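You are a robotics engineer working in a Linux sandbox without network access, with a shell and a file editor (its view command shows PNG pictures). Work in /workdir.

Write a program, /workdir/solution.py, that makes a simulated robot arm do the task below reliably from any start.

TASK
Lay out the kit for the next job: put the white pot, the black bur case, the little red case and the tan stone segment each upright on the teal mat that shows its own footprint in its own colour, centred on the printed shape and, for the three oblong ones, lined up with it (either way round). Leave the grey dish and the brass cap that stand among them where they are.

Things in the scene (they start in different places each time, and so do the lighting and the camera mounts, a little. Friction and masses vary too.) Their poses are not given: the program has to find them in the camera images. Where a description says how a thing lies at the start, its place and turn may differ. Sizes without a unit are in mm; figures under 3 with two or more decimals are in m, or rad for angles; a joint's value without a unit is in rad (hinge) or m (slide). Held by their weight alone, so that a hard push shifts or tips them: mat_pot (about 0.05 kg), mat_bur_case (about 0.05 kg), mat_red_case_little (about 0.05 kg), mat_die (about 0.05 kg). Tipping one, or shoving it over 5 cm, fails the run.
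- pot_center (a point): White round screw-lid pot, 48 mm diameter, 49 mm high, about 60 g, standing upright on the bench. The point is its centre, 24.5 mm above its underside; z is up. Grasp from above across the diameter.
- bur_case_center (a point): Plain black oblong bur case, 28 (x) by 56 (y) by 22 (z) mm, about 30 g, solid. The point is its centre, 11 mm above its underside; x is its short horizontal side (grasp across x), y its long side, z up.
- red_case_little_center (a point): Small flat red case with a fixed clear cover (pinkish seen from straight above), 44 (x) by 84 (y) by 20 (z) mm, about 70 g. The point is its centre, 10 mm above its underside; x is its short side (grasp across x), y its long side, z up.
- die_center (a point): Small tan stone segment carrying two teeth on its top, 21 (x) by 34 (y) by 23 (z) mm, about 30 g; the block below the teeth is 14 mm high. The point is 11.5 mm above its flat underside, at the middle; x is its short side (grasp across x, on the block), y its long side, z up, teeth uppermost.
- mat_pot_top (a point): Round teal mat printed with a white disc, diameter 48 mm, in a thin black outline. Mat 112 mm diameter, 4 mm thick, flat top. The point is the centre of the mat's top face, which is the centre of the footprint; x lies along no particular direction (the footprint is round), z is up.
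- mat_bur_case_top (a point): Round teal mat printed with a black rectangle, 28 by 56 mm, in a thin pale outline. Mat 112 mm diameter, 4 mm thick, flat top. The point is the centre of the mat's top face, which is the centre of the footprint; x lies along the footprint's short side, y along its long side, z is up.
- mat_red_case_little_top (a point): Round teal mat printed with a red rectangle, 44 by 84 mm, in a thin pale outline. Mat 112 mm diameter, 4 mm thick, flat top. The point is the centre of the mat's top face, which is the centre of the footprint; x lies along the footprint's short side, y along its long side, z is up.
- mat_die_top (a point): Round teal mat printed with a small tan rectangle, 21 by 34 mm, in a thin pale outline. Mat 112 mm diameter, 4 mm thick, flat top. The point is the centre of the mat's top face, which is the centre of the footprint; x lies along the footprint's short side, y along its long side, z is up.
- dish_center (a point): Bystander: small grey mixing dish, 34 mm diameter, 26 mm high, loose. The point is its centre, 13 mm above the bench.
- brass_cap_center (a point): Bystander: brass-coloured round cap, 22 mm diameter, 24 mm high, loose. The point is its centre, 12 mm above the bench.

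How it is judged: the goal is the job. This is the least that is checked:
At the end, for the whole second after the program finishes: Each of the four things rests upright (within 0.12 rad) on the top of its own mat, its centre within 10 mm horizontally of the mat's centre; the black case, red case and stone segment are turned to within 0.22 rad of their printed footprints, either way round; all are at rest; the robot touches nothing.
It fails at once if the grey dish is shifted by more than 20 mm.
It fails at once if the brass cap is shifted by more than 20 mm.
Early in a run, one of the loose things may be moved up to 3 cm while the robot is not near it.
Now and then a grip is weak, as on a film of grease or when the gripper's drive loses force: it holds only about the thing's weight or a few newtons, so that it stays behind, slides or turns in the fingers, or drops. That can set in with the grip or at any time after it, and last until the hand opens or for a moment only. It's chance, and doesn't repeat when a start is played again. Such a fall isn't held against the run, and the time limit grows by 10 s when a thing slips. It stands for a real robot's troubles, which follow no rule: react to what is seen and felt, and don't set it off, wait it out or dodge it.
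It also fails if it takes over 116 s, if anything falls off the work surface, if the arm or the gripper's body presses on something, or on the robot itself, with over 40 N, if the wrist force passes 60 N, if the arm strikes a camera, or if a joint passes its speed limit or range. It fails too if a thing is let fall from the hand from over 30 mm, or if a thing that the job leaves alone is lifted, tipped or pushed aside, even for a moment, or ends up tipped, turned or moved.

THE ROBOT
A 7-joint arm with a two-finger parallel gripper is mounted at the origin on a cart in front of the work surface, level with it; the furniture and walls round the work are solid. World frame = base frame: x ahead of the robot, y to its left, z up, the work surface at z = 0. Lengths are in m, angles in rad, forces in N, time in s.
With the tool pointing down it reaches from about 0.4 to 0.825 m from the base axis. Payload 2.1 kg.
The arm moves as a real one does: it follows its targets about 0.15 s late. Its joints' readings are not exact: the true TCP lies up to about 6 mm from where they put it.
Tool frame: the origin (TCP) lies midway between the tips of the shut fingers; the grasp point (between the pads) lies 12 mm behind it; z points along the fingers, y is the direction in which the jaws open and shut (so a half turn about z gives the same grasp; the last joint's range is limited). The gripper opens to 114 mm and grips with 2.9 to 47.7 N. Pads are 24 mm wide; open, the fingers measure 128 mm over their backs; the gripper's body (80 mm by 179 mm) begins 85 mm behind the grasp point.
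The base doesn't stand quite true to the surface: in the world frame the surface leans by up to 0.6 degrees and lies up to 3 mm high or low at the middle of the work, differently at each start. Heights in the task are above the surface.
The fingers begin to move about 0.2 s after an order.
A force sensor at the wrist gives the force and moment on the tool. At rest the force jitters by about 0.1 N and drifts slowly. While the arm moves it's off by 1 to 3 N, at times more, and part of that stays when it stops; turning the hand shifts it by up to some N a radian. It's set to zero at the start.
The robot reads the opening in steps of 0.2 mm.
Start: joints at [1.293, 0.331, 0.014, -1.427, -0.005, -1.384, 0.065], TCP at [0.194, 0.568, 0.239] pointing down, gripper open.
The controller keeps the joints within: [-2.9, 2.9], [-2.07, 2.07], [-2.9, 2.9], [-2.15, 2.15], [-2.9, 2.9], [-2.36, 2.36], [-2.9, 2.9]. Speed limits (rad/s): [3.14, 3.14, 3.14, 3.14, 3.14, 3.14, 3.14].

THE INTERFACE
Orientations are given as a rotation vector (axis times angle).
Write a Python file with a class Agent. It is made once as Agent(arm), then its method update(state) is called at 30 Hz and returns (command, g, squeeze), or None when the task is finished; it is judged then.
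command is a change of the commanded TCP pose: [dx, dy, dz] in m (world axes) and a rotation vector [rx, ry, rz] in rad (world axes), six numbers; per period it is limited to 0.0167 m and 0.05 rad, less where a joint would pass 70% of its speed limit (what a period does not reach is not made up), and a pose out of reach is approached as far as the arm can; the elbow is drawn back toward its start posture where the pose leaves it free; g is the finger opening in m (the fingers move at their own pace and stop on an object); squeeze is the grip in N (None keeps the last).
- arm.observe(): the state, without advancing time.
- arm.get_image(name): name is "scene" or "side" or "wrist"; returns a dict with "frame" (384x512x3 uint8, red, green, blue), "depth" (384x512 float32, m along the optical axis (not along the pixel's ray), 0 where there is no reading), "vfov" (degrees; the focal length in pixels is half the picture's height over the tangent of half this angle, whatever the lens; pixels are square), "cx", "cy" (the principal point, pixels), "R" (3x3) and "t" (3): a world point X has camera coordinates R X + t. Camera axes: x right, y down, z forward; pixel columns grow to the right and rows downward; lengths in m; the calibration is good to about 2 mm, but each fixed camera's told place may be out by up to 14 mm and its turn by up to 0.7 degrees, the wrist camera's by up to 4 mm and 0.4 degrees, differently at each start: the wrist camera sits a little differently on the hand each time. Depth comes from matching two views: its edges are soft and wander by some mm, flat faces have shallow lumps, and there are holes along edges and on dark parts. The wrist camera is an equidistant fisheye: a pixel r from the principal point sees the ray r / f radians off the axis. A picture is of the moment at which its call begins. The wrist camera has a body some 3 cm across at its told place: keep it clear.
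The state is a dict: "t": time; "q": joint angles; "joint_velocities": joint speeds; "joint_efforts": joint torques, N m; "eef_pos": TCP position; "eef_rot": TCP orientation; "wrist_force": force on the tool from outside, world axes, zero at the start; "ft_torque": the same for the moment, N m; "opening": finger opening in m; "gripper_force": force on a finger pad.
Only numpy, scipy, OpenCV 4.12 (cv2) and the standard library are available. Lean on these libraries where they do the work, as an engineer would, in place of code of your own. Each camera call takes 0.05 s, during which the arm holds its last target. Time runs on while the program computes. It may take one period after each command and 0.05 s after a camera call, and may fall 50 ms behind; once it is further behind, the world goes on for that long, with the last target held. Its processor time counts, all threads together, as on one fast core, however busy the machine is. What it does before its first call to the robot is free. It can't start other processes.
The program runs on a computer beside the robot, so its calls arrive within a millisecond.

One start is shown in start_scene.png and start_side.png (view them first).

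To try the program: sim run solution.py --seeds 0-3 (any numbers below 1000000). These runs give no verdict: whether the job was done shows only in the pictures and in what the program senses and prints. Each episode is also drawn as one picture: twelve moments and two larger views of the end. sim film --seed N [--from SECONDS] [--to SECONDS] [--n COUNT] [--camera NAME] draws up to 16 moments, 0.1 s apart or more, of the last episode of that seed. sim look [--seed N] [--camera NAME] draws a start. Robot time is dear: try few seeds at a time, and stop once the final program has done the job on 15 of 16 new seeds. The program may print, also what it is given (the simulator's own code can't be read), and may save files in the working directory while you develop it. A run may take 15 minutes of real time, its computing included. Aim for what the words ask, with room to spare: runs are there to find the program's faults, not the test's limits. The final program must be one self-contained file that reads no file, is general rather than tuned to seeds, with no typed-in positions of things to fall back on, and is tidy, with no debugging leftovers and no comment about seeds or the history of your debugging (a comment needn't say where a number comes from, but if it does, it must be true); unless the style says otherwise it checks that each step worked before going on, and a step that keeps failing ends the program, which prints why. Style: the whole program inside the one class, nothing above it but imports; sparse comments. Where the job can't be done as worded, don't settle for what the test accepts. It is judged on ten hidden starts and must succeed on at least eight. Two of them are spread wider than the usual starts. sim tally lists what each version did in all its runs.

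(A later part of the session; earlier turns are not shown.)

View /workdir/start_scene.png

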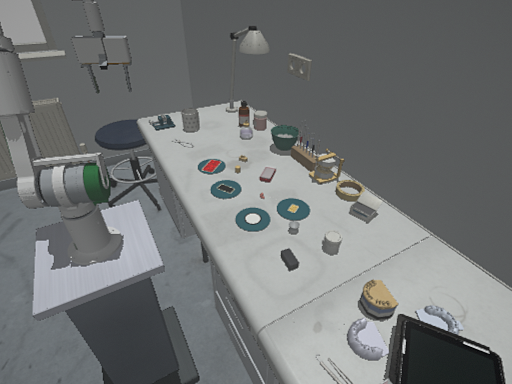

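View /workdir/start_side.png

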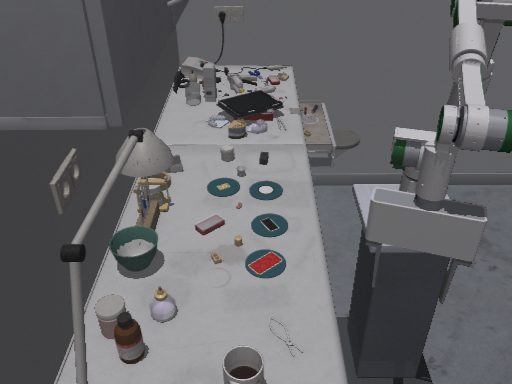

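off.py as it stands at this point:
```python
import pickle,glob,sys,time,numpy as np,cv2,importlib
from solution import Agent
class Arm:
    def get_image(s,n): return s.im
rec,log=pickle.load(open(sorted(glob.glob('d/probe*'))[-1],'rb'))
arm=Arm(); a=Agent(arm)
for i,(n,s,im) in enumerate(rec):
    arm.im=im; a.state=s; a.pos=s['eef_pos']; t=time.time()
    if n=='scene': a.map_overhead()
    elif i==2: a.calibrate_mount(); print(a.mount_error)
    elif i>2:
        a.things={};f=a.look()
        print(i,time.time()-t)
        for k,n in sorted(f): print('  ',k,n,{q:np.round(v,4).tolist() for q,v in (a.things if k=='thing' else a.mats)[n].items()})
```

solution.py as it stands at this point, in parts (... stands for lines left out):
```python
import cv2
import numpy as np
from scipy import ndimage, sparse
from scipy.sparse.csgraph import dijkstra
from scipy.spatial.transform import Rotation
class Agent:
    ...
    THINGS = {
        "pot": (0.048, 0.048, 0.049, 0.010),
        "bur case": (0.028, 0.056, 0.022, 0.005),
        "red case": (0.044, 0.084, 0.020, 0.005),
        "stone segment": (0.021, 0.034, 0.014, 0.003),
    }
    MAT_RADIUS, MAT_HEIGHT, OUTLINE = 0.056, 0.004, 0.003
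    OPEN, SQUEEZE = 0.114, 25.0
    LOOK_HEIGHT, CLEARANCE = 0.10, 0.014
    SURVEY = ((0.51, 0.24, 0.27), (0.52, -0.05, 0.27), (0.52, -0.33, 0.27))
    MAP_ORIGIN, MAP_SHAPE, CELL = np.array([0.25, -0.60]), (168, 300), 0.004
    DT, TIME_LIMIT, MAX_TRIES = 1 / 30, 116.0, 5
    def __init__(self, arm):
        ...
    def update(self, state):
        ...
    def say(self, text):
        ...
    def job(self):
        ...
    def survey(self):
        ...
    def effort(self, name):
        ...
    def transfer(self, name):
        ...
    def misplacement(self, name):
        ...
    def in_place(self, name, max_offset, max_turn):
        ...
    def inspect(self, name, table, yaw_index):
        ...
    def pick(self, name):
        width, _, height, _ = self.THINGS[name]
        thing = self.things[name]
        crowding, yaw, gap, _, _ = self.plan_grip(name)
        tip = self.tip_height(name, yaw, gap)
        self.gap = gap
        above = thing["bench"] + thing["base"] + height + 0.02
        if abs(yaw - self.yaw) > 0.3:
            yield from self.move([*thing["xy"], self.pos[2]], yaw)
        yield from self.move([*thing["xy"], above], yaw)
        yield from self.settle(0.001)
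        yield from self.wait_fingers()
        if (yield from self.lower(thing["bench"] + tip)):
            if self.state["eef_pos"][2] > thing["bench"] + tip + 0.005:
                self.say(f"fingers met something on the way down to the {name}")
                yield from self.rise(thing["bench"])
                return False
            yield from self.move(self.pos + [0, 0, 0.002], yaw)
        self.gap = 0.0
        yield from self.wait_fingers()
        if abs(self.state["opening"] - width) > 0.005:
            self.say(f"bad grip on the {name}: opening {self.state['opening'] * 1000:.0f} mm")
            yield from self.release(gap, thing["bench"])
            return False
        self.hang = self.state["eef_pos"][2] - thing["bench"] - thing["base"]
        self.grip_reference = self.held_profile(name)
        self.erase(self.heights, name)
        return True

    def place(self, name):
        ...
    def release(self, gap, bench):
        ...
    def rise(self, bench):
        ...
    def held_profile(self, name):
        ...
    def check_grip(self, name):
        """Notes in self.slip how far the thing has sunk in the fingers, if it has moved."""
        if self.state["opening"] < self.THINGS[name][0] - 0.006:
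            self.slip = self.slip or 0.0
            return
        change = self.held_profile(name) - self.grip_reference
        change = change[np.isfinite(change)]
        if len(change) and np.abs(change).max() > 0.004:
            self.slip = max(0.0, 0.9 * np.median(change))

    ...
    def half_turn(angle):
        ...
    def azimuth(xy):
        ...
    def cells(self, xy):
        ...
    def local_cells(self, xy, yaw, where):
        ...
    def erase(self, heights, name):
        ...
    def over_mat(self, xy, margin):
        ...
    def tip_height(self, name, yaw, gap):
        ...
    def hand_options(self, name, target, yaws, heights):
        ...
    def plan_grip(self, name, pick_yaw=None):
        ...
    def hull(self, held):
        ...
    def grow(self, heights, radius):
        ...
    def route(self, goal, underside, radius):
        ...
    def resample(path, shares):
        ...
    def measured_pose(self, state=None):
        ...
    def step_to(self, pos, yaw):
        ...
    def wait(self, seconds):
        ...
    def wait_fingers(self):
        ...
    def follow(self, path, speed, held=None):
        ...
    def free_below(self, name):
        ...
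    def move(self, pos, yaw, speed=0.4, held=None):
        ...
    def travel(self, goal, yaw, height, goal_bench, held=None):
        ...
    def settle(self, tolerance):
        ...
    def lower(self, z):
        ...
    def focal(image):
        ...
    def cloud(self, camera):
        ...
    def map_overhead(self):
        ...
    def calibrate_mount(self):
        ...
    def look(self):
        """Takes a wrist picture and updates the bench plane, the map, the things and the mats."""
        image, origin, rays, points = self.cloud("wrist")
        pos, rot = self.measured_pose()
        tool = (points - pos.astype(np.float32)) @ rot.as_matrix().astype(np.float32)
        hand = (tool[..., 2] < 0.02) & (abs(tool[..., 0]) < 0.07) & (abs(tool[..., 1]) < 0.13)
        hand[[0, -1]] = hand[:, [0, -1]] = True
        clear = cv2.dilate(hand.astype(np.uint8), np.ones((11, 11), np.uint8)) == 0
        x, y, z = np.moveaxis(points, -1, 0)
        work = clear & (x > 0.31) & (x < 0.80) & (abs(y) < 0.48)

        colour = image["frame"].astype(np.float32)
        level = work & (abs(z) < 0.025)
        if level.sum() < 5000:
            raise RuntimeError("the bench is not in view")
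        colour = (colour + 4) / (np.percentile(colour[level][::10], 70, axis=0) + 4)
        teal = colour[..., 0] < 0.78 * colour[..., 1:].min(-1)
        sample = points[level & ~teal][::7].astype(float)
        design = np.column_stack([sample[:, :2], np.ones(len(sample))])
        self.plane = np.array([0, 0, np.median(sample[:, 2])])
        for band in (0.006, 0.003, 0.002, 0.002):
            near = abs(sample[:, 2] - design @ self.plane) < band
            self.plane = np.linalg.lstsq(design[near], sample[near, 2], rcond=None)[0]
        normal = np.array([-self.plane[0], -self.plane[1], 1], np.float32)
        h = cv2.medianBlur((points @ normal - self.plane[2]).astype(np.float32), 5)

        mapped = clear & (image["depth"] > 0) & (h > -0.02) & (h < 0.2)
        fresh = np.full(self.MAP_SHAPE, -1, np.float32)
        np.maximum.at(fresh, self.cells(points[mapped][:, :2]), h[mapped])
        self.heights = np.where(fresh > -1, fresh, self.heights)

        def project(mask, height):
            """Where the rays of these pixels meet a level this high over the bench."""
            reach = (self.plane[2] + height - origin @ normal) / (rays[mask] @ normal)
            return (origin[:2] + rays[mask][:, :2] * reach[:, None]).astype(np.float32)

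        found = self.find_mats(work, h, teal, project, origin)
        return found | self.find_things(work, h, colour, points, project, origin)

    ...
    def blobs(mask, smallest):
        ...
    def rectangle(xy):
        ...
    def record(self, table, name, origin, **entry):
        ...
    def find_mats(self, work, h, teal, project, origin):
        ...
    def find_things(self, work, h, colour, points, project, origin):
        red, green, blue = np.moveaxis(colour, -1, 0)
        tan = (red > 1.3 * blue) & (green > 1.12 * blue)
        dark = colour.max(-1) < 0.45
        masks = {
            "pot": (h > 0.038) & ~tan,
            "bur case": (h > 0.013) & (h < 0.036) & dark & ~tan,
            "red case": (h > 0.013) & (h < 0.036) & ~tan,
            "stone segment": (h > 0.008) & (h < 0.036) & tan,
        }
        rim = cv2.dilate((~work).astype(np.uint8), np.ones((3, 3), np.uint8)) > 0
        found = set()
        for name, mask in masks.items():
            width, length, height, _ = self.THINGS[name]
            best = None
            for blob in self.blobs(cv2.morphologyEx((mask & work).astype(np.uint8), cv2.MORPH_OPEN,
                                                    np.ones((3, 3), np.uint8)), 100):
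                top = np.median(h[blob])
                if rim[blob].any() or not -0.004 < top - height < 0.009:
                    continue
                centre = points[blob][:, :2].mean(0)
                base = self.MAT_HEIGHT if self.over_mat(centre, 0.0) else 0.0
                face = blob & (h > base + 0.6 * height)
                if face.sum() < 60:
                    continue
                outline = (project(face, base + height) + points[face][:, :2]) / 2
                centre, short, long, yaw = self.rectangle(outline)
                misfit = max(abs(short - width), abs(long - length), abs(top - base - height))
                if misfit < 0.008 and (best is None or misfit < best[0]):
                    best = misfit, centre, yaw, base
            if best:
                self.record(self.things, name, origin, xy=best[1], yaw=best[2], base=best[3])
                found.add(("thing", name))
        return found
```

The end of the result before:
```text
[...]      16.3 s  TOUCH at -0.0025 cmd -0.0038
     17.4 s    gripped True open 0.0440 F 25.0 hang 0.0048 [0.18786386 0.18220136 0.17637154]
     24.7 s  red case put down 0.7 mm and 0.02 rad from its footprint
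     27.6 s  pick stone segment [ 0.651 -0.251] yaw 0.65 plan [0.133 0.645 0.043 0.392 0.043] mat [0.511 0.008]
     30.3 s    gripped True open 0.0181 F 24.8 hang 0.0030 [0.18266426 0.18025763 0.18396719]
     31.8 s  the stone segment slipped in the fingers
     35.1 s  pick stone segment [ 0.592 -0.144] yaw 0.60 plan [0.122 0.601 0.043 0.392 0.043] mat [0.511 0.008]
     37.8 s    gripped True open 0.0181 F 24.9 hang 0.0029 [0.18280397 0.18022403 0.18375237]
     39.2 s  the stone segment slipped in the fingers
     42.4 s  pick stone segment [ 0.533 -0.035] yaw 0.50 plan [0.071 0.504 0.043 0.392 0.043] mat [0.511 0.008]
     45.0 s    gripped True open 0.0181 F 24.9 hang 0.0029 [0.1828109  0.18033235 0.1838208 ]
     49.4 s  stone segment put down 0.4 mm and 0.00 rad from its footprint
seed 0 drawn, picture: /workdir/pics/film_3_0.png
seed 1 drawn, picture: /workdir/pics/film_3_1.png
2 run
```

```bash
cd /workdir; ls -la d; ulimit -f; sim film --seed 0 --from 23.4 --to 26.4 --n 12 --camera wrist;  sim film --seed 1 --from 49.5 --to 52.6 --n 8 --camera side
```

View /workdir/pics/film_3_1.png

```text
total 78528
drwxr-xr-x 2 agent agent     4096 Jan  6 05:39 .
drwxr-xr-x 4 agent agent     4096 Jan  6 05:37 ..
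-rw-r--r-- 1 agent agent   206129 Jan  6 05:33 a.png
-rw-r--r-- 1 agent agent   539627 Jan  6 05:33 b.png
-rw-r--r-- 1 agent agent 12543716 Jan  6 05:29 probe1799213351.pkl
-rw-r--r-- 1 agent agent 67108864 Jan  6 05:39 run2139479.pkl
unlimited
picture: /workdir/pics/part_0_0.png
picture: /workdir/pics/part_1_1.png
```

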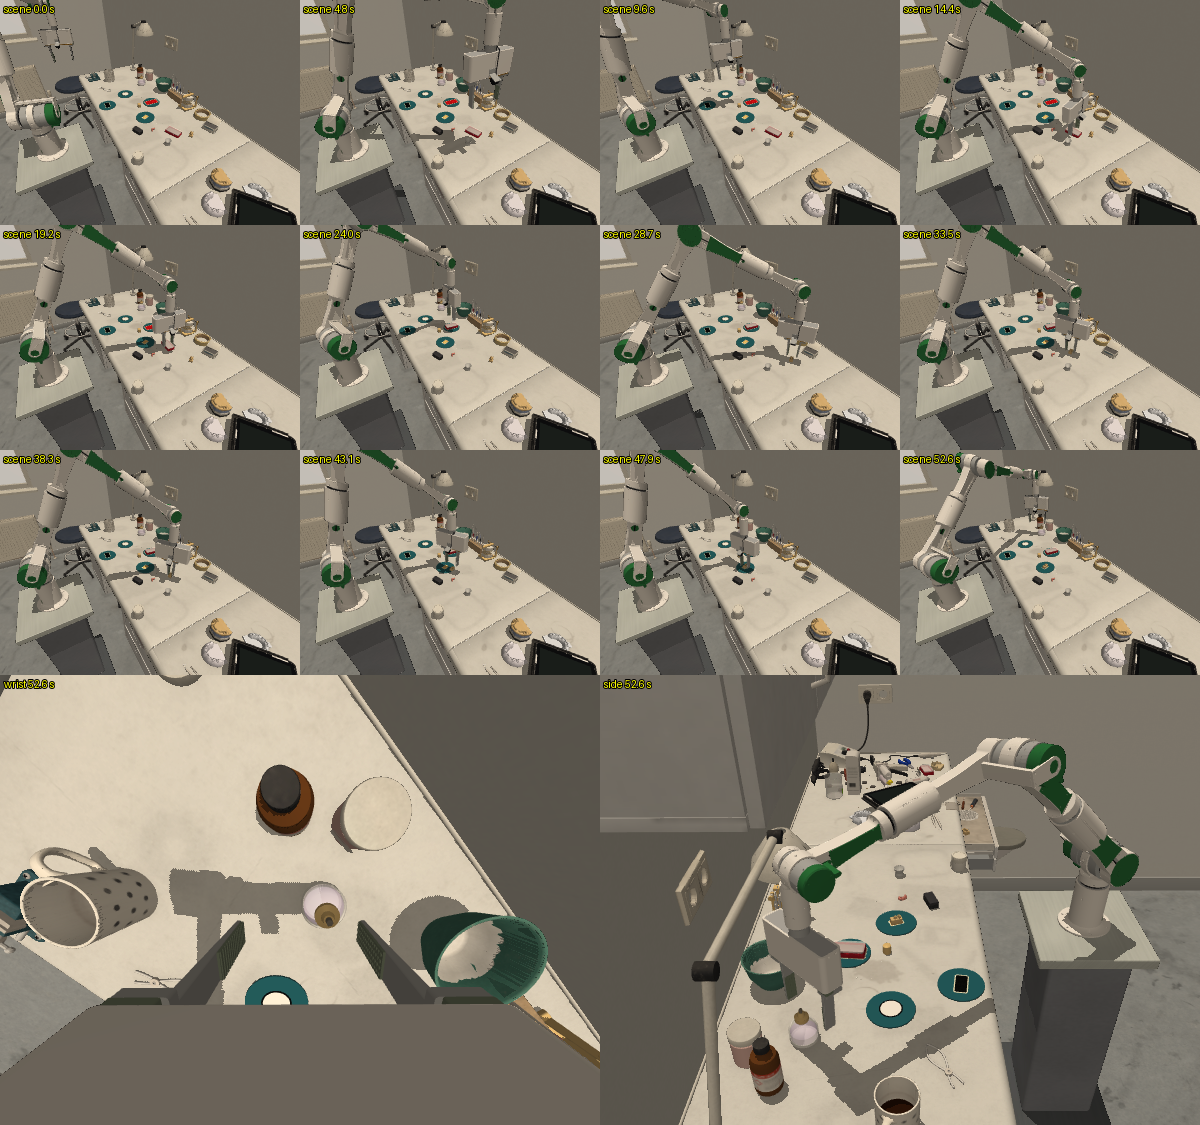

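View /workdir/pics/part_0_0.png

```bash
cd /workdir; rm d/run*; python3 - <<'E'
s=open('wrap.txt').read()
s=s.replace("""            f='d/run%d.pkl'%(time.time()*10%1e7); print(f, s.mount_error.round(4))
            pickle.dump((s.arm.rec,s.log,s.mount_error,s.heights),open(f,'wb'))
""","""            print(s.arm.dir, s.mount_error.round(4))
            pickle.dump((s.log,s.mount_error,s.heights),open(s.arm.dir+'/log.pkl','wb'))
""")
s=s.replace("s.rec=[]","s.n=0; s.dir='d/r%d'%(time.time()*10%1e6); os.makedirs(s.dir); print(s.dir)").replace("import pickle, time","import pickle, time, os")
s=s.replace("s.rec.append((n,s.a.state,im,s.a.pos.copy(),s.tag));","s.n+=1; pickle.dump((n,s.arm.observe(),im,s.a.pos.copy(),s.tag),open('%s/%03d_%s.pkl'%(s.dir,s.n,s.tag),'wb'));")
s+='''
    def check_grip(s,name):
        super().check_grip(name)
        if s.slip is not None: s.say(f"  slip {s.slip:.4f} {(s.last-s.grip_reference).round(4)} open {s.state['opening']:.4f} F {s.state['gripper_force']:.1f}")
    def held_profile(s,name):
        s.last=super().held_profile(name); return s.last
'''
open('wrap.txt','w').write(s)
E
df -h . | tail -1
```

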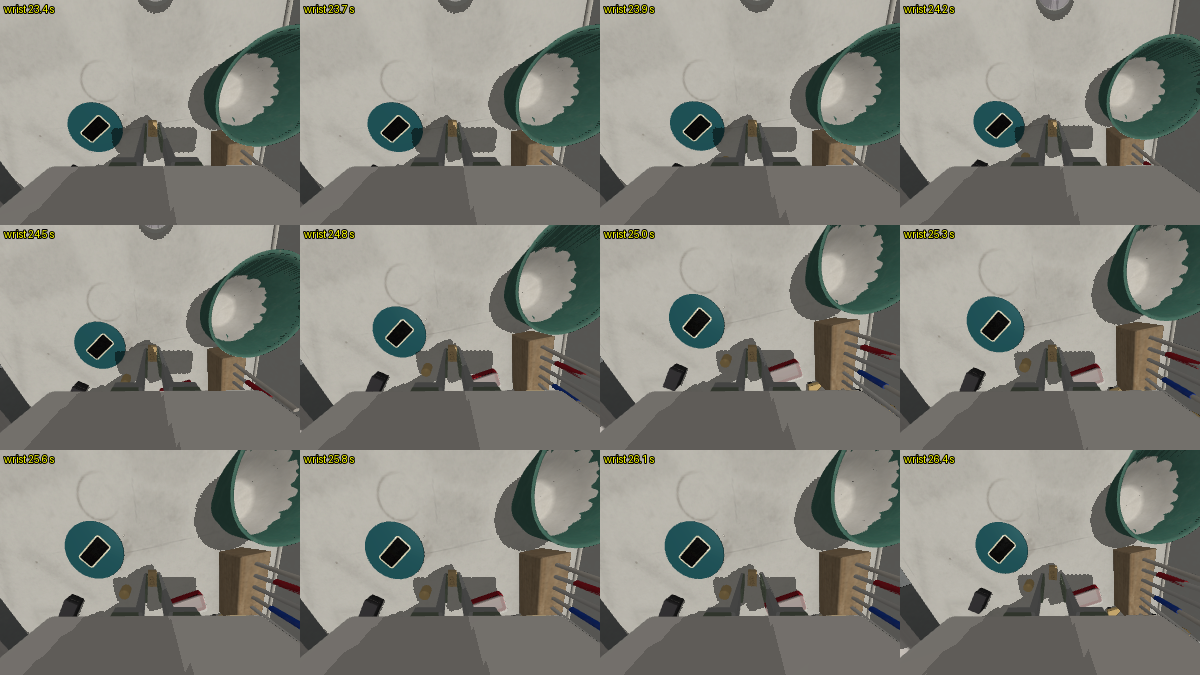

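```text
/dev/vda        252G  1.9G   80G   3% /
```

```bash
cd /workdir; python3 - <<'E'
s=open('solution.py').read()
a=s.index("    def held_profile"); b=s.index("    def check_grip")
s=s[:a]+'''    def watch_grip(self, name):
        """Chooses three spots along the held thing's top and notes their depth."""
        _, length, height, _ = self.THINGS[name]
        image = self.arm.get_image("wrist")
        pos, rot = self.measured_pose()
        spots = np.array([[x * length, 0, self.hang - height] for x in (-0.25, 0.0, 0.25)])
        camera = (rot.apply(spots + self.mount_error) + pos) @ image["R"].T + image["t"]
        radial = np.linalg.norm(camera[:, :2], axis=1, keepdims=True)
        pixels = camera[:, :2] / radial * np.arctan2(radial, camera[:, 2:]) * self.focal(image)
        self.spots = np.rint(pixels + [image["cx"], image["cy"]]).astype(int)
        self.grip_reference = self.held_profile(image)

    def held_profile(self, image):
        patches = [image["depth"][v - 4:v + 5, u - 6:u + 7] for u, v in self.spots]
        return np.array([np.median(p[p > 0]) if (p > 0).sum() > 15 else np.nan for p in patches])

'''+s[b:]
s=s.replace("self.grip_reference = self.held_profile(name)\n        self.erase","self.watch_grip(name)\n        self.erase").replace("change = self.held_profile(name) -",'change = self.held_profile(self.arm.get_image("wrist")) -')
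open('solution.py','w').write(s)
E
cat > mk.sh <<'E'
(cat solution.py; sed "s/TOUCHFLAG/$1/" wrap.txt) > dev.py
E
sh mk.sh False; cat >> dev.py <<'E'
    def job(s):
        s.pos, s.rot = s.measured_pose(); s.yaw = s.rot.as_euler("ZYX")[0]
        s.map_overhead(); s.calibrate_mount()
        for stop in s.SURVEY:
            yield from s.move(stop,np.pi/2); yield from s.wait(.25); s.look()
        print({k:v['xy'].round(3).tolist() for k,v in s.things.items()}); print({k:v['xy'].round(3).tolist() for k,v in s.mats.items()})
E
sim run dev.py --seeds 1-8 | grep -v -e peaks -e printed -e drawn
```

```text
seed 1: ran (6.75 s, 0.2 s of it while the program computed)
    d/r140017
    {'pot': [0.688, 0.411], 'stone segment': [0.649, -0.251], 'bur case': [0.414, -0.087], 'red case': [0.577, -0.189]}
    {'bur case': [0.353, 0.248], 'stone segment': [0.51, 0.006], 'red case': [0.627, 0.135]}
    d/r140017 [-0.0003 -0.0028  0.0015]
seed 2: ran (6.72 s, 0.17 s of it while the program computed)
    d/r140018
    {'pot': [0.47, 0.251], 'stone segment': [0.675, -0.109], 'bur case': [0.499, -0.306], 'red case': [0.556, -0.129]}
    {'pot': [0.547, 0.363], 'stone segment': [0.56, 0.158], 'red case': [0.493, 0.023], 'bur case': [0.613, -0.366]}
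    d/r140018 [-0.0018  0.0008  0.0028]
seed 3: stopped at 0.00 s: the program stopped with an error, or used up its computing time (0.0 s)
    Traceback (most recent call last):
      File "/workdir/dev.py", line 635, in __init__
        r=Rec(arm); r.a=s; r.tag='init'; super().__init__(r); s.log=[]; s.touched=not s.TOUCH
      File "/workdir/dev.py", line 628, in __init__
        def __init__(s, arm): s.arm=arm; s.n=0; s.dir='d/r%d'%(time.time()*10%1e6); os.makedirs(s.dir); print(s.dir)
                                                                                    ~~~~~~~~~~~^^^^^^^
    FileExistsError: [Errno 17] File exists: 'd/r140018'
seed 4: ran (6.73 s, 0.18 s of it while the program computed)
    d/r140019
    {'pot': [0.601, -0.123], 'stone segment': [0.544, 0.059], 'red case': [0.46, -0.014], 'bur case': [0.53, -0.344]}
    {'red case': [0.514, 0.331], 'stone segment': [0.64, 0.144], 'pot': [0.503, -0.215], 'bur case': [0.389, -0.16]}
    d/r140019 [0.0021 0.0002 0.0049]
seed 5: ran (6.74 s, 0.19 s of it while the program computed)
    d/r140026
    {'bur case': [0.616, 0.274], 'pot': [0.457, -0.281], 'red case': [0.448, -0.203], 'stone segment': [0.678, -0.126]}
    {'bur case': [0.49, 0.25], 'pot': [0.561, 0.127], 'red case': [0.468, 0.002], 'stone segment': [0.671, -0.247]}
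    d/r140026 [0.0038 0.0013 0.0041]
seed 6: ran (6.76 s, 0.21 s of it while the program computed)
    d/r140081
    {'pot': [0.427, 0.05], 'bur case': [0.423, 0.261], 'red case': [0.614, 0.245], 'stone segment': [0.612, -0.142]}
    {'pot': [0.606, 0.06], 'stone segment': [0.43, -0.131], 'red case': [0.448, -0.324], 'bur case': [0.612, -0.331]}
    d/r140081 [ 0.001   0.001  -0.0008]
seed 7: ran (6.72 s, 0.21 s of it while the program computed)
    d/r140102
    {'pot': [0.585, 0.244], 'stone segment': [0.596, 0.078], 'bur case': [0.45, -0.128], 'red case': [0.595, -0.33]}
    {'stone segment': [0.433, 0.239], 'red case': [0.463, 0.073], 'bur case': [0.617, -0.127], 'pot': [0.452, -0.302]}
    d/r140102 [ 0.0007 -0.0008  0.0016]
seed 8: ran (6.75 s, 0.2 s of it while the program computed)
    d/r140109
    {'pot': [0.434, -0.037], 'red case': [0.456, 0.268], 'stone segment': [0.58, -0.383], 'bur case': [0.404, -0.376]}
    {'stone segment': [0.62, 0.279], 'red case': [0.574, 0.126], 'bur case': [0.524, -0.211], 'pot': [0.392, -0.238]}
    d/r140109 [ 0.0002 -0.0013  0.0013]
8 run
```

```bash
cd /workdir; sed -i "s/s.dir='d\/r%d'%(time.time()\*10%1e6)/s.dir='d\/r%d'%(time.time()*1000%1e8)/" wrap.txt; python3 - <<'E'
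import pickle,glob,cv2,numpy as np
rows=[]
for d in ['r140017','r140019','r140026','r140109']:
    rows.append(np.hstack([pickle.load(open(f,'rb'))[2]['frame'][...,::-1] for f in sorted(glob.glob('d/%s/*look*'%d))]))
cv2.imwrite('d/a.png',np.vstack(rows))
E
```

View /workdir/d/a.png

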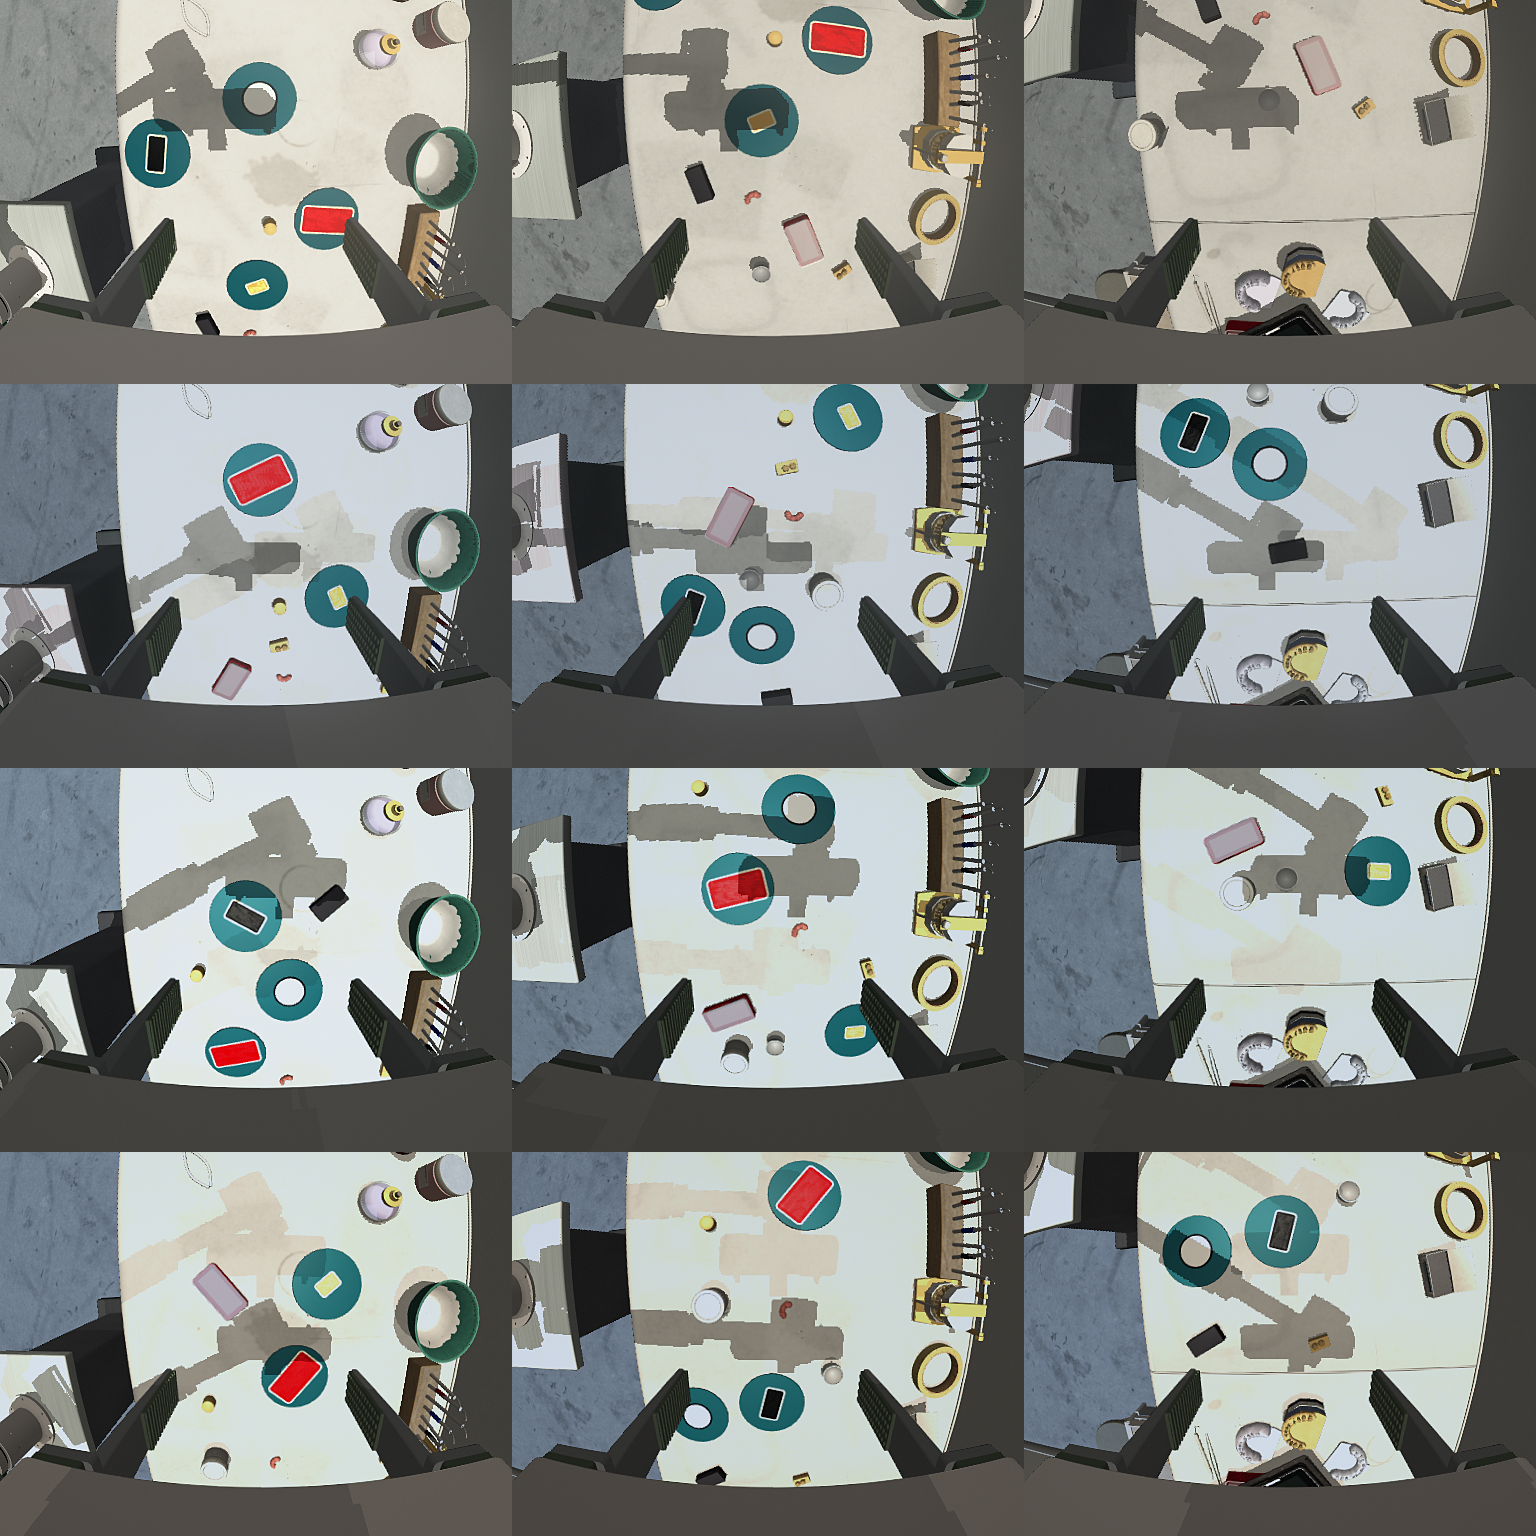

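```bash
cd /workdir; cat > off.py <<'E'
import pickle,glob,sys,time,numpy as np,cv2
from scipy import ndimage
from solution import Agent
class Arm:
    def get_image(s,n): return s.im
def replay(d,cls=Agent,cb=None):
    arm=Arm(); a=cls(arm)
    for i,f in enumerate(sorted(glob.glob(d+'/0*')+glob.glob(d+'/[1-9]*'))):
        if 'held' in f: continue
        n,s,im,pos,tag=pickle.load(open(f,'rb')); arm.im=im; a.state=s; a.pos=pos; a.f=f
        if i==0: a.map_overhead()
        elif i==1: a.calibrate_mount()
        else:
            fo=a.look()
            if cb: cb(a,fo)
    return a
E
cat > st.py <<'E'
from off import *
tiles=[]
class D(Agent):
    def find_mats(s,work,h,teal,project,origin):
        s.k=(work,h,project); return super().find_mats(work,h,teal,project,origin)
    def find_things(s,work,h,colour,points,project,origin):
        r=super().find_things(work,h,colour,points,project,origin); s.c=colour; s.p=points; return r
for d in sorted(glob.glob('d/r1400*')+glob.glob('d/r1401*')):
    def cb(a,fo):
        work,h,project=a.k; c=a.c; ratio=c[...,0]/c[...,1:].min(-1)
        out='%s bench ratio %s'%(a.f[2:14],np.percentile(ratio[work&(abs(h)<.001)],[.5,50]).round(2))
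        for k,n in sorted(fo):
            t=(a.mats if k=='mat' else a.things)[n]; dd=np.linalg.norm(a.p[...,:2]-t['xy'],axis=-1)
            if k=='mat':
                m=work&(dd>.049)&(dd<.053); out+='\n     mat %s %s'%(n,np.percentile(ratio[m],[5,50,90]).round(2))
            else:
                m=work&(dd<(.018 if n=='pot' else .008))&(h>.009); q=c[m]
                out+='\n   %s h %s r/b %s g/b %s max %s'%(n,(np.percentile(h[m],[5,50,95])*1000).round(1),np.percentile(q[:,0]/q[:,2],[5,95]).round(2),np.percentile(q[:,1]/q[:,2],[5,95]).round(2),np.percentile(q.max(1),[5,95]).round(2))
        print(out)
        if '003' in a.f[-14:] or '005' in a.f[-14:]: tiles.append(np.clip((ratio-.4)*350,0,255).astype('u1'))
    replay(d,D,cb)
cv2.imwrite('d/a.png',np.vstack([np.hstack(tiles[i:i+3]) for i in (0,3,6)]))
E
python3 st.py > st.txt; for k in bench "  mat" "   pot" "   bur" "   red" "   stone"; do grep -e "$k" st.txt | head -32; done
```

View /workdir/d/a.png

```text
r140017/003_ bench ratio [0.99 1.  ]
r140017/004_ bench ratio [0.99 1.  ]
r140017/005_ bench ratio [0.99 1.  ]
r140018/003_ bench ratio [0.99 1.  ]
r140018/004_ bench ratio [0.99 1.  ]
r140018/005_ bench ratio [0.99 1.  ]
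r140019/003_ bench ratio [1. 1.]
r140019/004_ bench ratio [0.99 1.  ]
r140019/005_ bench ratio [0.99 1.  ]
r140026/003_ bench ratio [0.99 1.01]
r140026/004_ bench ratio [0.99 1.01]
r140026/005_ bench ratio [0.99 1.02]
r140081/003_ bench ratio [1.   1.01]
r140081/004_ bench ratio [0.99 1.  ]
r140081/005_ bench ratio [0.99 1.01]
r140102/003_ bench ratio [0.99 1.  ]
r140102/004_ bench ratio [0.99 1.01]
r140102/005_ bench ratio [0.99 1.  ]
r140109/003_ bench ratio [0.99 1.01]
r140109/004_ bench ratio [0.99 1.01]
r140109/005_ bench ratio [0.99 1.02]
     mat bur case [0.29 0.4  0.58]
     mat stone segment [0.23 0.32 0.4 ]
     mat red case [0.6  0.64 0.66]
     mat stone segment [0.52 0.58 0.72]
     mat pot [0.31 0.37 0.46]
     mat red case [0.16 0.26 0.33]
     mat stone segment [0.2  0.27 0.28]
     mat red case [0.23 0.31 0.4 ]
     mat stone segment [0.4  0.44 0.5 ]
     mat bur case [0.19 0.27 0.3 ]
     mat red case [0.46 0.49 0.51]
     mat pot [0.38 0.43 0.45]
     mat stone segment [0.4  0.45 0.48]
     mat bur case [0.3  0.37 0.41]
     mat pot [0.4  0.47 0.5 ]
     mat bur case [0.42 0.45 0.47]
     mat pot [0.27 0.35 0.42]
     mat red case [0.15 0.28 0.34]
     mat pot [0.37 0.44 0.5 ]
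     mat red case [0.41 0.47 0.48]
     mat stone segment [0.29 0.36 0.45]
     mat pot [0.17 0.28 0.31]
     mat bur case [0.13 0.23 0.27]
     mat pot [0.39 0.43 0.46]
     mat red case [0.07 0.22 0.26]
     mat stone segment [0.22 0.29 0.34]
     mat bur case [0.33 0.39 0.44]
     mat red case [0.25 0.33 0.4 ]
     mat stone segment [0.32 0.38 0.42]
     mat red case [0.17 0.27 0.33]
     mat stone segment [0.32 0.38 0.42]
     mat bur case [0.25 0.32 0.37]
   pot h [42.7 54.  77.7] r/b [0.94 1.72] g/b [0.91 1.49] max [0.41 1.1 ]
   pot h [47.5 47.9 48.3] r/b [1.02 1.04] g/b [1.01 1.03] max [0.9  1.08]
   pot h [43.9 54.8 77.4] r/b [0.97 1.82] g/b [0.92 1.66] max [0.25 1.06]
   pot h [47.6 48.  48.4] r/b [0.99 1.07] g/b [0.99 1.07] max [0.9  1.02]
   pot h [47.3 47.9 48.4] r/b [0.97 0.99] g/b [0.97 0.99] max [0.97 1.04]
   pot h [47.7 48.1 48.5] r/b [0.95 1.2 ] g/b [0.95 1.12] max [0.71 1.08]
   pot h [43.4 56.4 77. ] r/b [0.96 2.25] g/b [0.91 1.87] max [0.19 1.06]
   pot h [47.5 47.9 48.4] r/b [0.99 1.08] g/b [0.99 1.07] max [0.78 1.03]
   pot h [47.5 48.  48.7] r/b [0.95 1.06] g/b [0.96 1.04] max [0.58 1.09]
   pot h [43.1 57.1 77.4] r/b [0.92 2.69] g/b [0.87 1.96] max [0.18 1.08]
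   pot h [47.4 48.  48.6] r/b [0.91 0.95] g/b [0.92 0.94] max [1.02 1.1 ]
   bur case h [21.7 22.4 22.5] r/b [0.92 0.95] g/b [0.92 0.96] max [0.27 0.29]
   bur case h [21.9 22.2 22.3] r/b [0.86 0.98] g/b [0.89 0.97] max [0.12 0.13]
   bur case h [21.9 22.1 22.3] r/b [0.9  0.95] g/b [0.89 0.95] max [0.24 0.26]
   bur case h [21.3 21.7 22. ] r/b [1.   1.05] g/b [0.99 1.04] max [0.2  0.21]
   bur case h [21.7 22.  22.2] r/b [0.98 1.04] g/b [0.94 0.99] max [0.13 0.28]
   bur case h [21.9 22.2 22.5] r/b [0.91 0.98] g/b [0.92 0.98] max [0.14 0.27]
   bur case h [22.1 22.4 22.7] r/b [0.9  0.95] g/b [0.89 0.94] max [0.24 0.25]
   bur case h [22.2 22.4 22.6] r/b [0.87 0.94] g/b [0.87 0.94] max [0.23 0.25]
   bur case h [21.9 22.  22.3] r/b [1.03 1.09] g/b [0.94 0.99] max [0.26 0.28]
   red case h [20.3 20.8 21. ] r/b [1.04 1.05] g/b [0.98 0.99] max [0.92 0.94]
   red case h [20.  20.3 20.7] r/b [1.03 1.05] g/b [0.97 0.99] max [0.92 0.93]
   red case h [20.  20.2 20.7] r/b [1.   1.05] g/b [0.95 0.99] max [0.87 0.9 ]
   red case h [20.  20.2 20.4] r/b [1.07 1.09] g/b [0.99 1.  ] max [0.83 0.85]
   red case h [20.5 20.7 21. ] r/b [1.05 1.06] g/b [0.96 0.97] max [0.82 0.83]
   red case h [20.  20.3 20.5] r/b [1.04 1.04] g/b [0.95 0.96] max [0.82 0.83]
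   red case h [19.7 20.5 20.7] r/b [1.09 1.1 ] g/b [0.98 1.  ] max [0.85 0.86]
   red case h [20.2 20.4 20.8] r/b [1.   1.01] g/b [0.95 0.96] max [0.76 0.77]
   red case h [20.2 20.6 20.8] r/b [0.99 1.01] g/b [0.94 0.96] max [0.76 0.77]
   red case h [20.2 20.6 20.9] r/b [0.98 1.  ] g/b [0.91 0.92] max [0.83 0.84]
   stone segment h [21.1 23.3 23.7] r/b [1.66 1.77] g/b [1.51 1.56] max [1.03 1.05]
   stone segment h [11.  14.5 16.1] r/b [1.41 1.7 ] g/b [1.22 1.46] max [0.39 1.1 ]
   stone segment h [13.4 16.5 18. ] r/b [1.29 1.64] g/b [1.16 1.41] max [0.47 1.08]
   stone segment h [18.1 23.2 23.8] r/b [1.82 2.03] g/b [1.58 1.71] max [0.97 1.09]
   stone segment h [11.7 15.8 18. ] r/b [1.72 1.9 ] g/b [1.47 1.57] max [0.36 1.12]
   stone segment h [13.4 17.7 19. ] r/b [1.69 1.88] g/b [1.43 1.55] max [0.18 1.1 ]
   stone segment h [10.5 15.8 17.8] r/b [1.52 1.86] g/b [1.27 1.54] max [0.43 1.07]
   stone segment h [12.7 16.7 19.4] r/b [1.6  1.86] g/b [1.37 1.58] max [0.51 1.05]
   stone segment h [11.7 15.3 17.3] r/b [1.66 2.24] g/b [1.58 1.69] max [0.31 1.07]
   stone segment h [13.7 17.3 19. ] r/b [1.6 2. ] g/b [1.53 1.61] max [0.43 1.05]
   stone segment h [13.5 16.5 18.9] r/b [1.68 2.05] g/b [1.55 1.63] max [0.37 1.08]
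   stone segment h [12.5 16.3 18. ] r/b [1.68 1.94] g/b [1.46 1.58] max [0.26 1.1 ]
   stone segment h [12.3 16.5 18.5] r/b [1.74 1.95] g/b [1.47 1.57] max [0.4  1.08]
   stone segment h [20.1 23.6 24. ] r/b [1.62 2.02] g/b [1.62 1.82] max [1.   1.01]
   stone segment h [13.2 16.  18.4] r/b [2.06 2.2 ] g/b [1.56 1.65] max [0.37 0.74]
```

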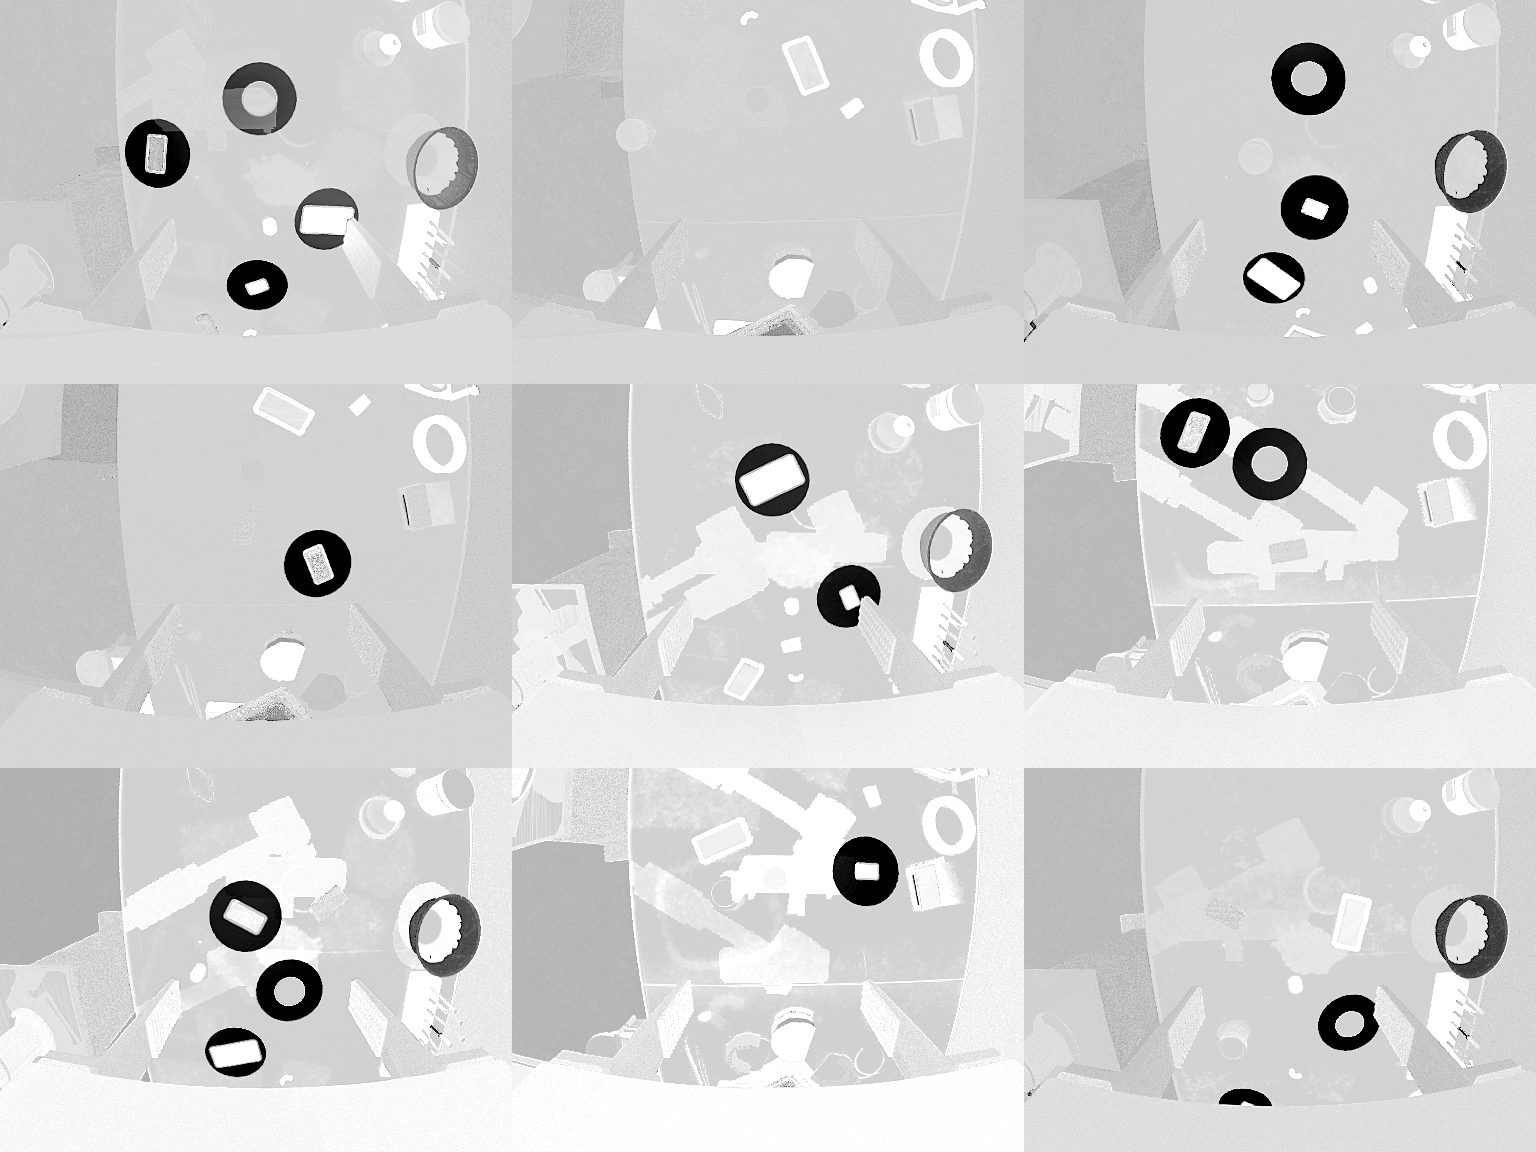

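```bash
cd /workdir; python3 - <<'E'
s=open('solution.py').read()
s=s.replace("work = clear & (x > 0.31) & (x < 0.80) & (abs(y) < 0.48)","work = clear & (x > 0.22) & (x < 0.82) & (abs(y) < 0.50)")
s=s.replace("level = work & (abs(z) < 0.025)","level = work & (x > 0.31) & (abs(z) < 0.025)")
s=s.replace("< 0.78 * colour","< 0.9 * colour")
s=s.replace('"pot": (h > 0.038) & ~tan,','"pot": h > 0.038,')
s=s.replace("""                if rim[blob].any() or not -0.004 < top - height < 0.009:
                    continue
                centre = points[blob][:, :2].mean(0)
                base = self.MAT_HEIGHT if self.over_mat(centre, 0.0) else 0.0
""","""                centre = points[blob][:, :2].mean(0)
                base = self.MAT_HEIGHT if self.over_mat(centre, 0.0) else 0.0
                if rim[blob].any() or abs(top - base - height) > 0.005 or h[blob].max() > top + 0.011:
                    continue
""")
s=s.replace("""                misfit = max(abs(short - width), abs(long - length), abs(top - base - height))
""","""                misfit = max(abs(short - width), abs(long - length), abs(long - short - length + width))
""")
open('solution.py','w').write(s)
E
cat > st2.py <<'E'
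from off import *
for d in sys.argv[1:]:
    seen={}
    def cb(a,fo):
        for k,n in fo: seen.setdefault((k,n),[]).append((a.things if k=='thing' else a.mats)[n]['xy'])
    a=replay(d,cb=cb); print(d,len(seen),{k[0][0]+k[1][:3]:(len(v),int(np.ptp(v,axis=0).max()*1000)) for k,v in sorted(seen.items())})
E
python3 st2.py d/r140*
cat > v5.py <<'E'
from off import *
img=np.zeros((900,1800,3),'u1')
def dots(u,v,ox,col):
    for a,b in zip(u,v): cv2.circle(img,(int(ox+a*2000),int(b)),1,col,-1)
exec(open('v2.py').read().split('out=[]')[0])
for (n,s,im),col in zip(rec[:2],((255,100,100),(100,255,100))):
    P=cloud(n,im)[im['depth']>0]
    p=P-s['eef_pos']; az=np.arctan2(s['eef_pos'][1],s['eef_pos'][0]); r=p[:,0]*np.cos(az)+p[:,1]*np.sin(az); t=-p[:,0]*np.sin(az)+p[:,1]*np.cos(az)
    m=(r>-.2)&(r<.12)&(abs(t)<.12)&(p[:,2]>0)
    dots(r[m],900-p[m,2]*2000,400,col); dots(t[m],900-p[m,2]*2000,900,col)
for d in glob.glob('d/r140*'):
    n,s,im,_,_=pickle.load(open(d+'/001_init.pkl','rb')) if glob.glob(d+'/001*') else (0,)*5
    if not n: continue
    P=cloud(n,im); m=(im['depth']>0)&(P[...,2]>.3)&(P[...,2]<.55)&(P[...,0]>.5)&(P[...,0]<.8)&(P[...,1]<.45); m=cv2.erode(m.astype('u1'),np.ones((3,3)))>0;Q=P[m]
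    print(np.percentile(Q,1,axis=0).round(3),np.percentile(Q,99,axis=0).round(3))
dots(Q[:,0]-.7,900-(Q[:,2]-.1)*2000,1300,(255,255,255)); dots(Q[:,1]-.34,900-(Q[:,2]-.1)*2000,1600,(255,255,255))
for k in range(0,1800,100): cv2.line(img,(k,0),(k,900),(60,60,60)); cv2.line(img,(0,k),(1800,k),(60,60,60))
cv2.imwrite('d/a.png',img)
E
python3 v5.py
time (for s in $(seq 100 147); do sim look --seed $s --camera scene >/dev/null; done); ls pics | tail -3
```

View /workdir/d/a.png

```text
d/r140017 8 {'mbur': (1, 0), 'mpot': (1, 0), 'mred': (1, 0), 'msto': (2, 0), 'tbur': (1, 0), 'tpot': (1, 0), 'tred': (2, 0), 'tsto': (2, 1)}
d/r140018 8 {'mbur': (1, 0), 'mpot': (1, 0), 'mred': (2, 0), 'msto': (2, 0), 'tbur': (3, 759), 'tpot': (1, 0), 'tred': (1, 0), 'tsto': (3, 115)}
d/r140019 8 {'mbur': (1, 0), 'mpot': (2, 1), 'mred': (1, 0), 'msto': (1, 0), 'tbur': (1, 0), 'tpot': (1, 0), 'tred': (1, 0), 'tsto': (2, 1)}
d/r140026 8 {'mbur': (1, 0), 'mpot': (2, 1), 'mred': (2, 0), 'msto': (1, 0), 'tbur': (1, 0), 'tpot': (2, 0), 'tred': (2, 0), 'tsto': (1, 0)}
d/r140081 8 {'mbur': (2, 0), 'mpot': (2, 18), 'mred': (2, 1), 'msto': (2, 0), 'tbur': (1, 0), 'tpot': (1, 0), 'tred': (1, 0), 'tsto': (2, 1)}
d/r140102 8 {'mbur': (2, 1), 'mpot': (2, 1), 'mred': (2, 2), 'msto': (1, 0), 'tbur': (2, 1), 'tpot': (1, 0), 'tred': (2, 1), 'tsto': (2, 1)}
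d/r140109 8 {'mbur': (2, 0), 'mpot': (1, 0), 'mred': (2, 0), 'msto': (1, 0), 'tbur': (1, 0), 'tpot': (1, 0), 'tred': (1, 0), 'tsto': (1, 0)}
[0.65  0.286 0.401] [0.726 0.357 0.468]
[0.652 0.288 0.391] [0.729 0.361 0.461]
[0.647 0.296 0.4  ] [0.73  0.366 0.464]
[0.652 0.295 0.407] [0.725 0.365 0.472]
[0.661 0.288 0.393] [0.738 0.361 0.458]
[0.66  0.287 0.396] [0.738 0.353 0.463]
[0.644 0.295 0.403] [0.722 0.36  0.468]
look_9.png
part_0_0.png
part_1_1.png

real	1m28.877s
user	0m1.063s
sys	0m0.250s
```

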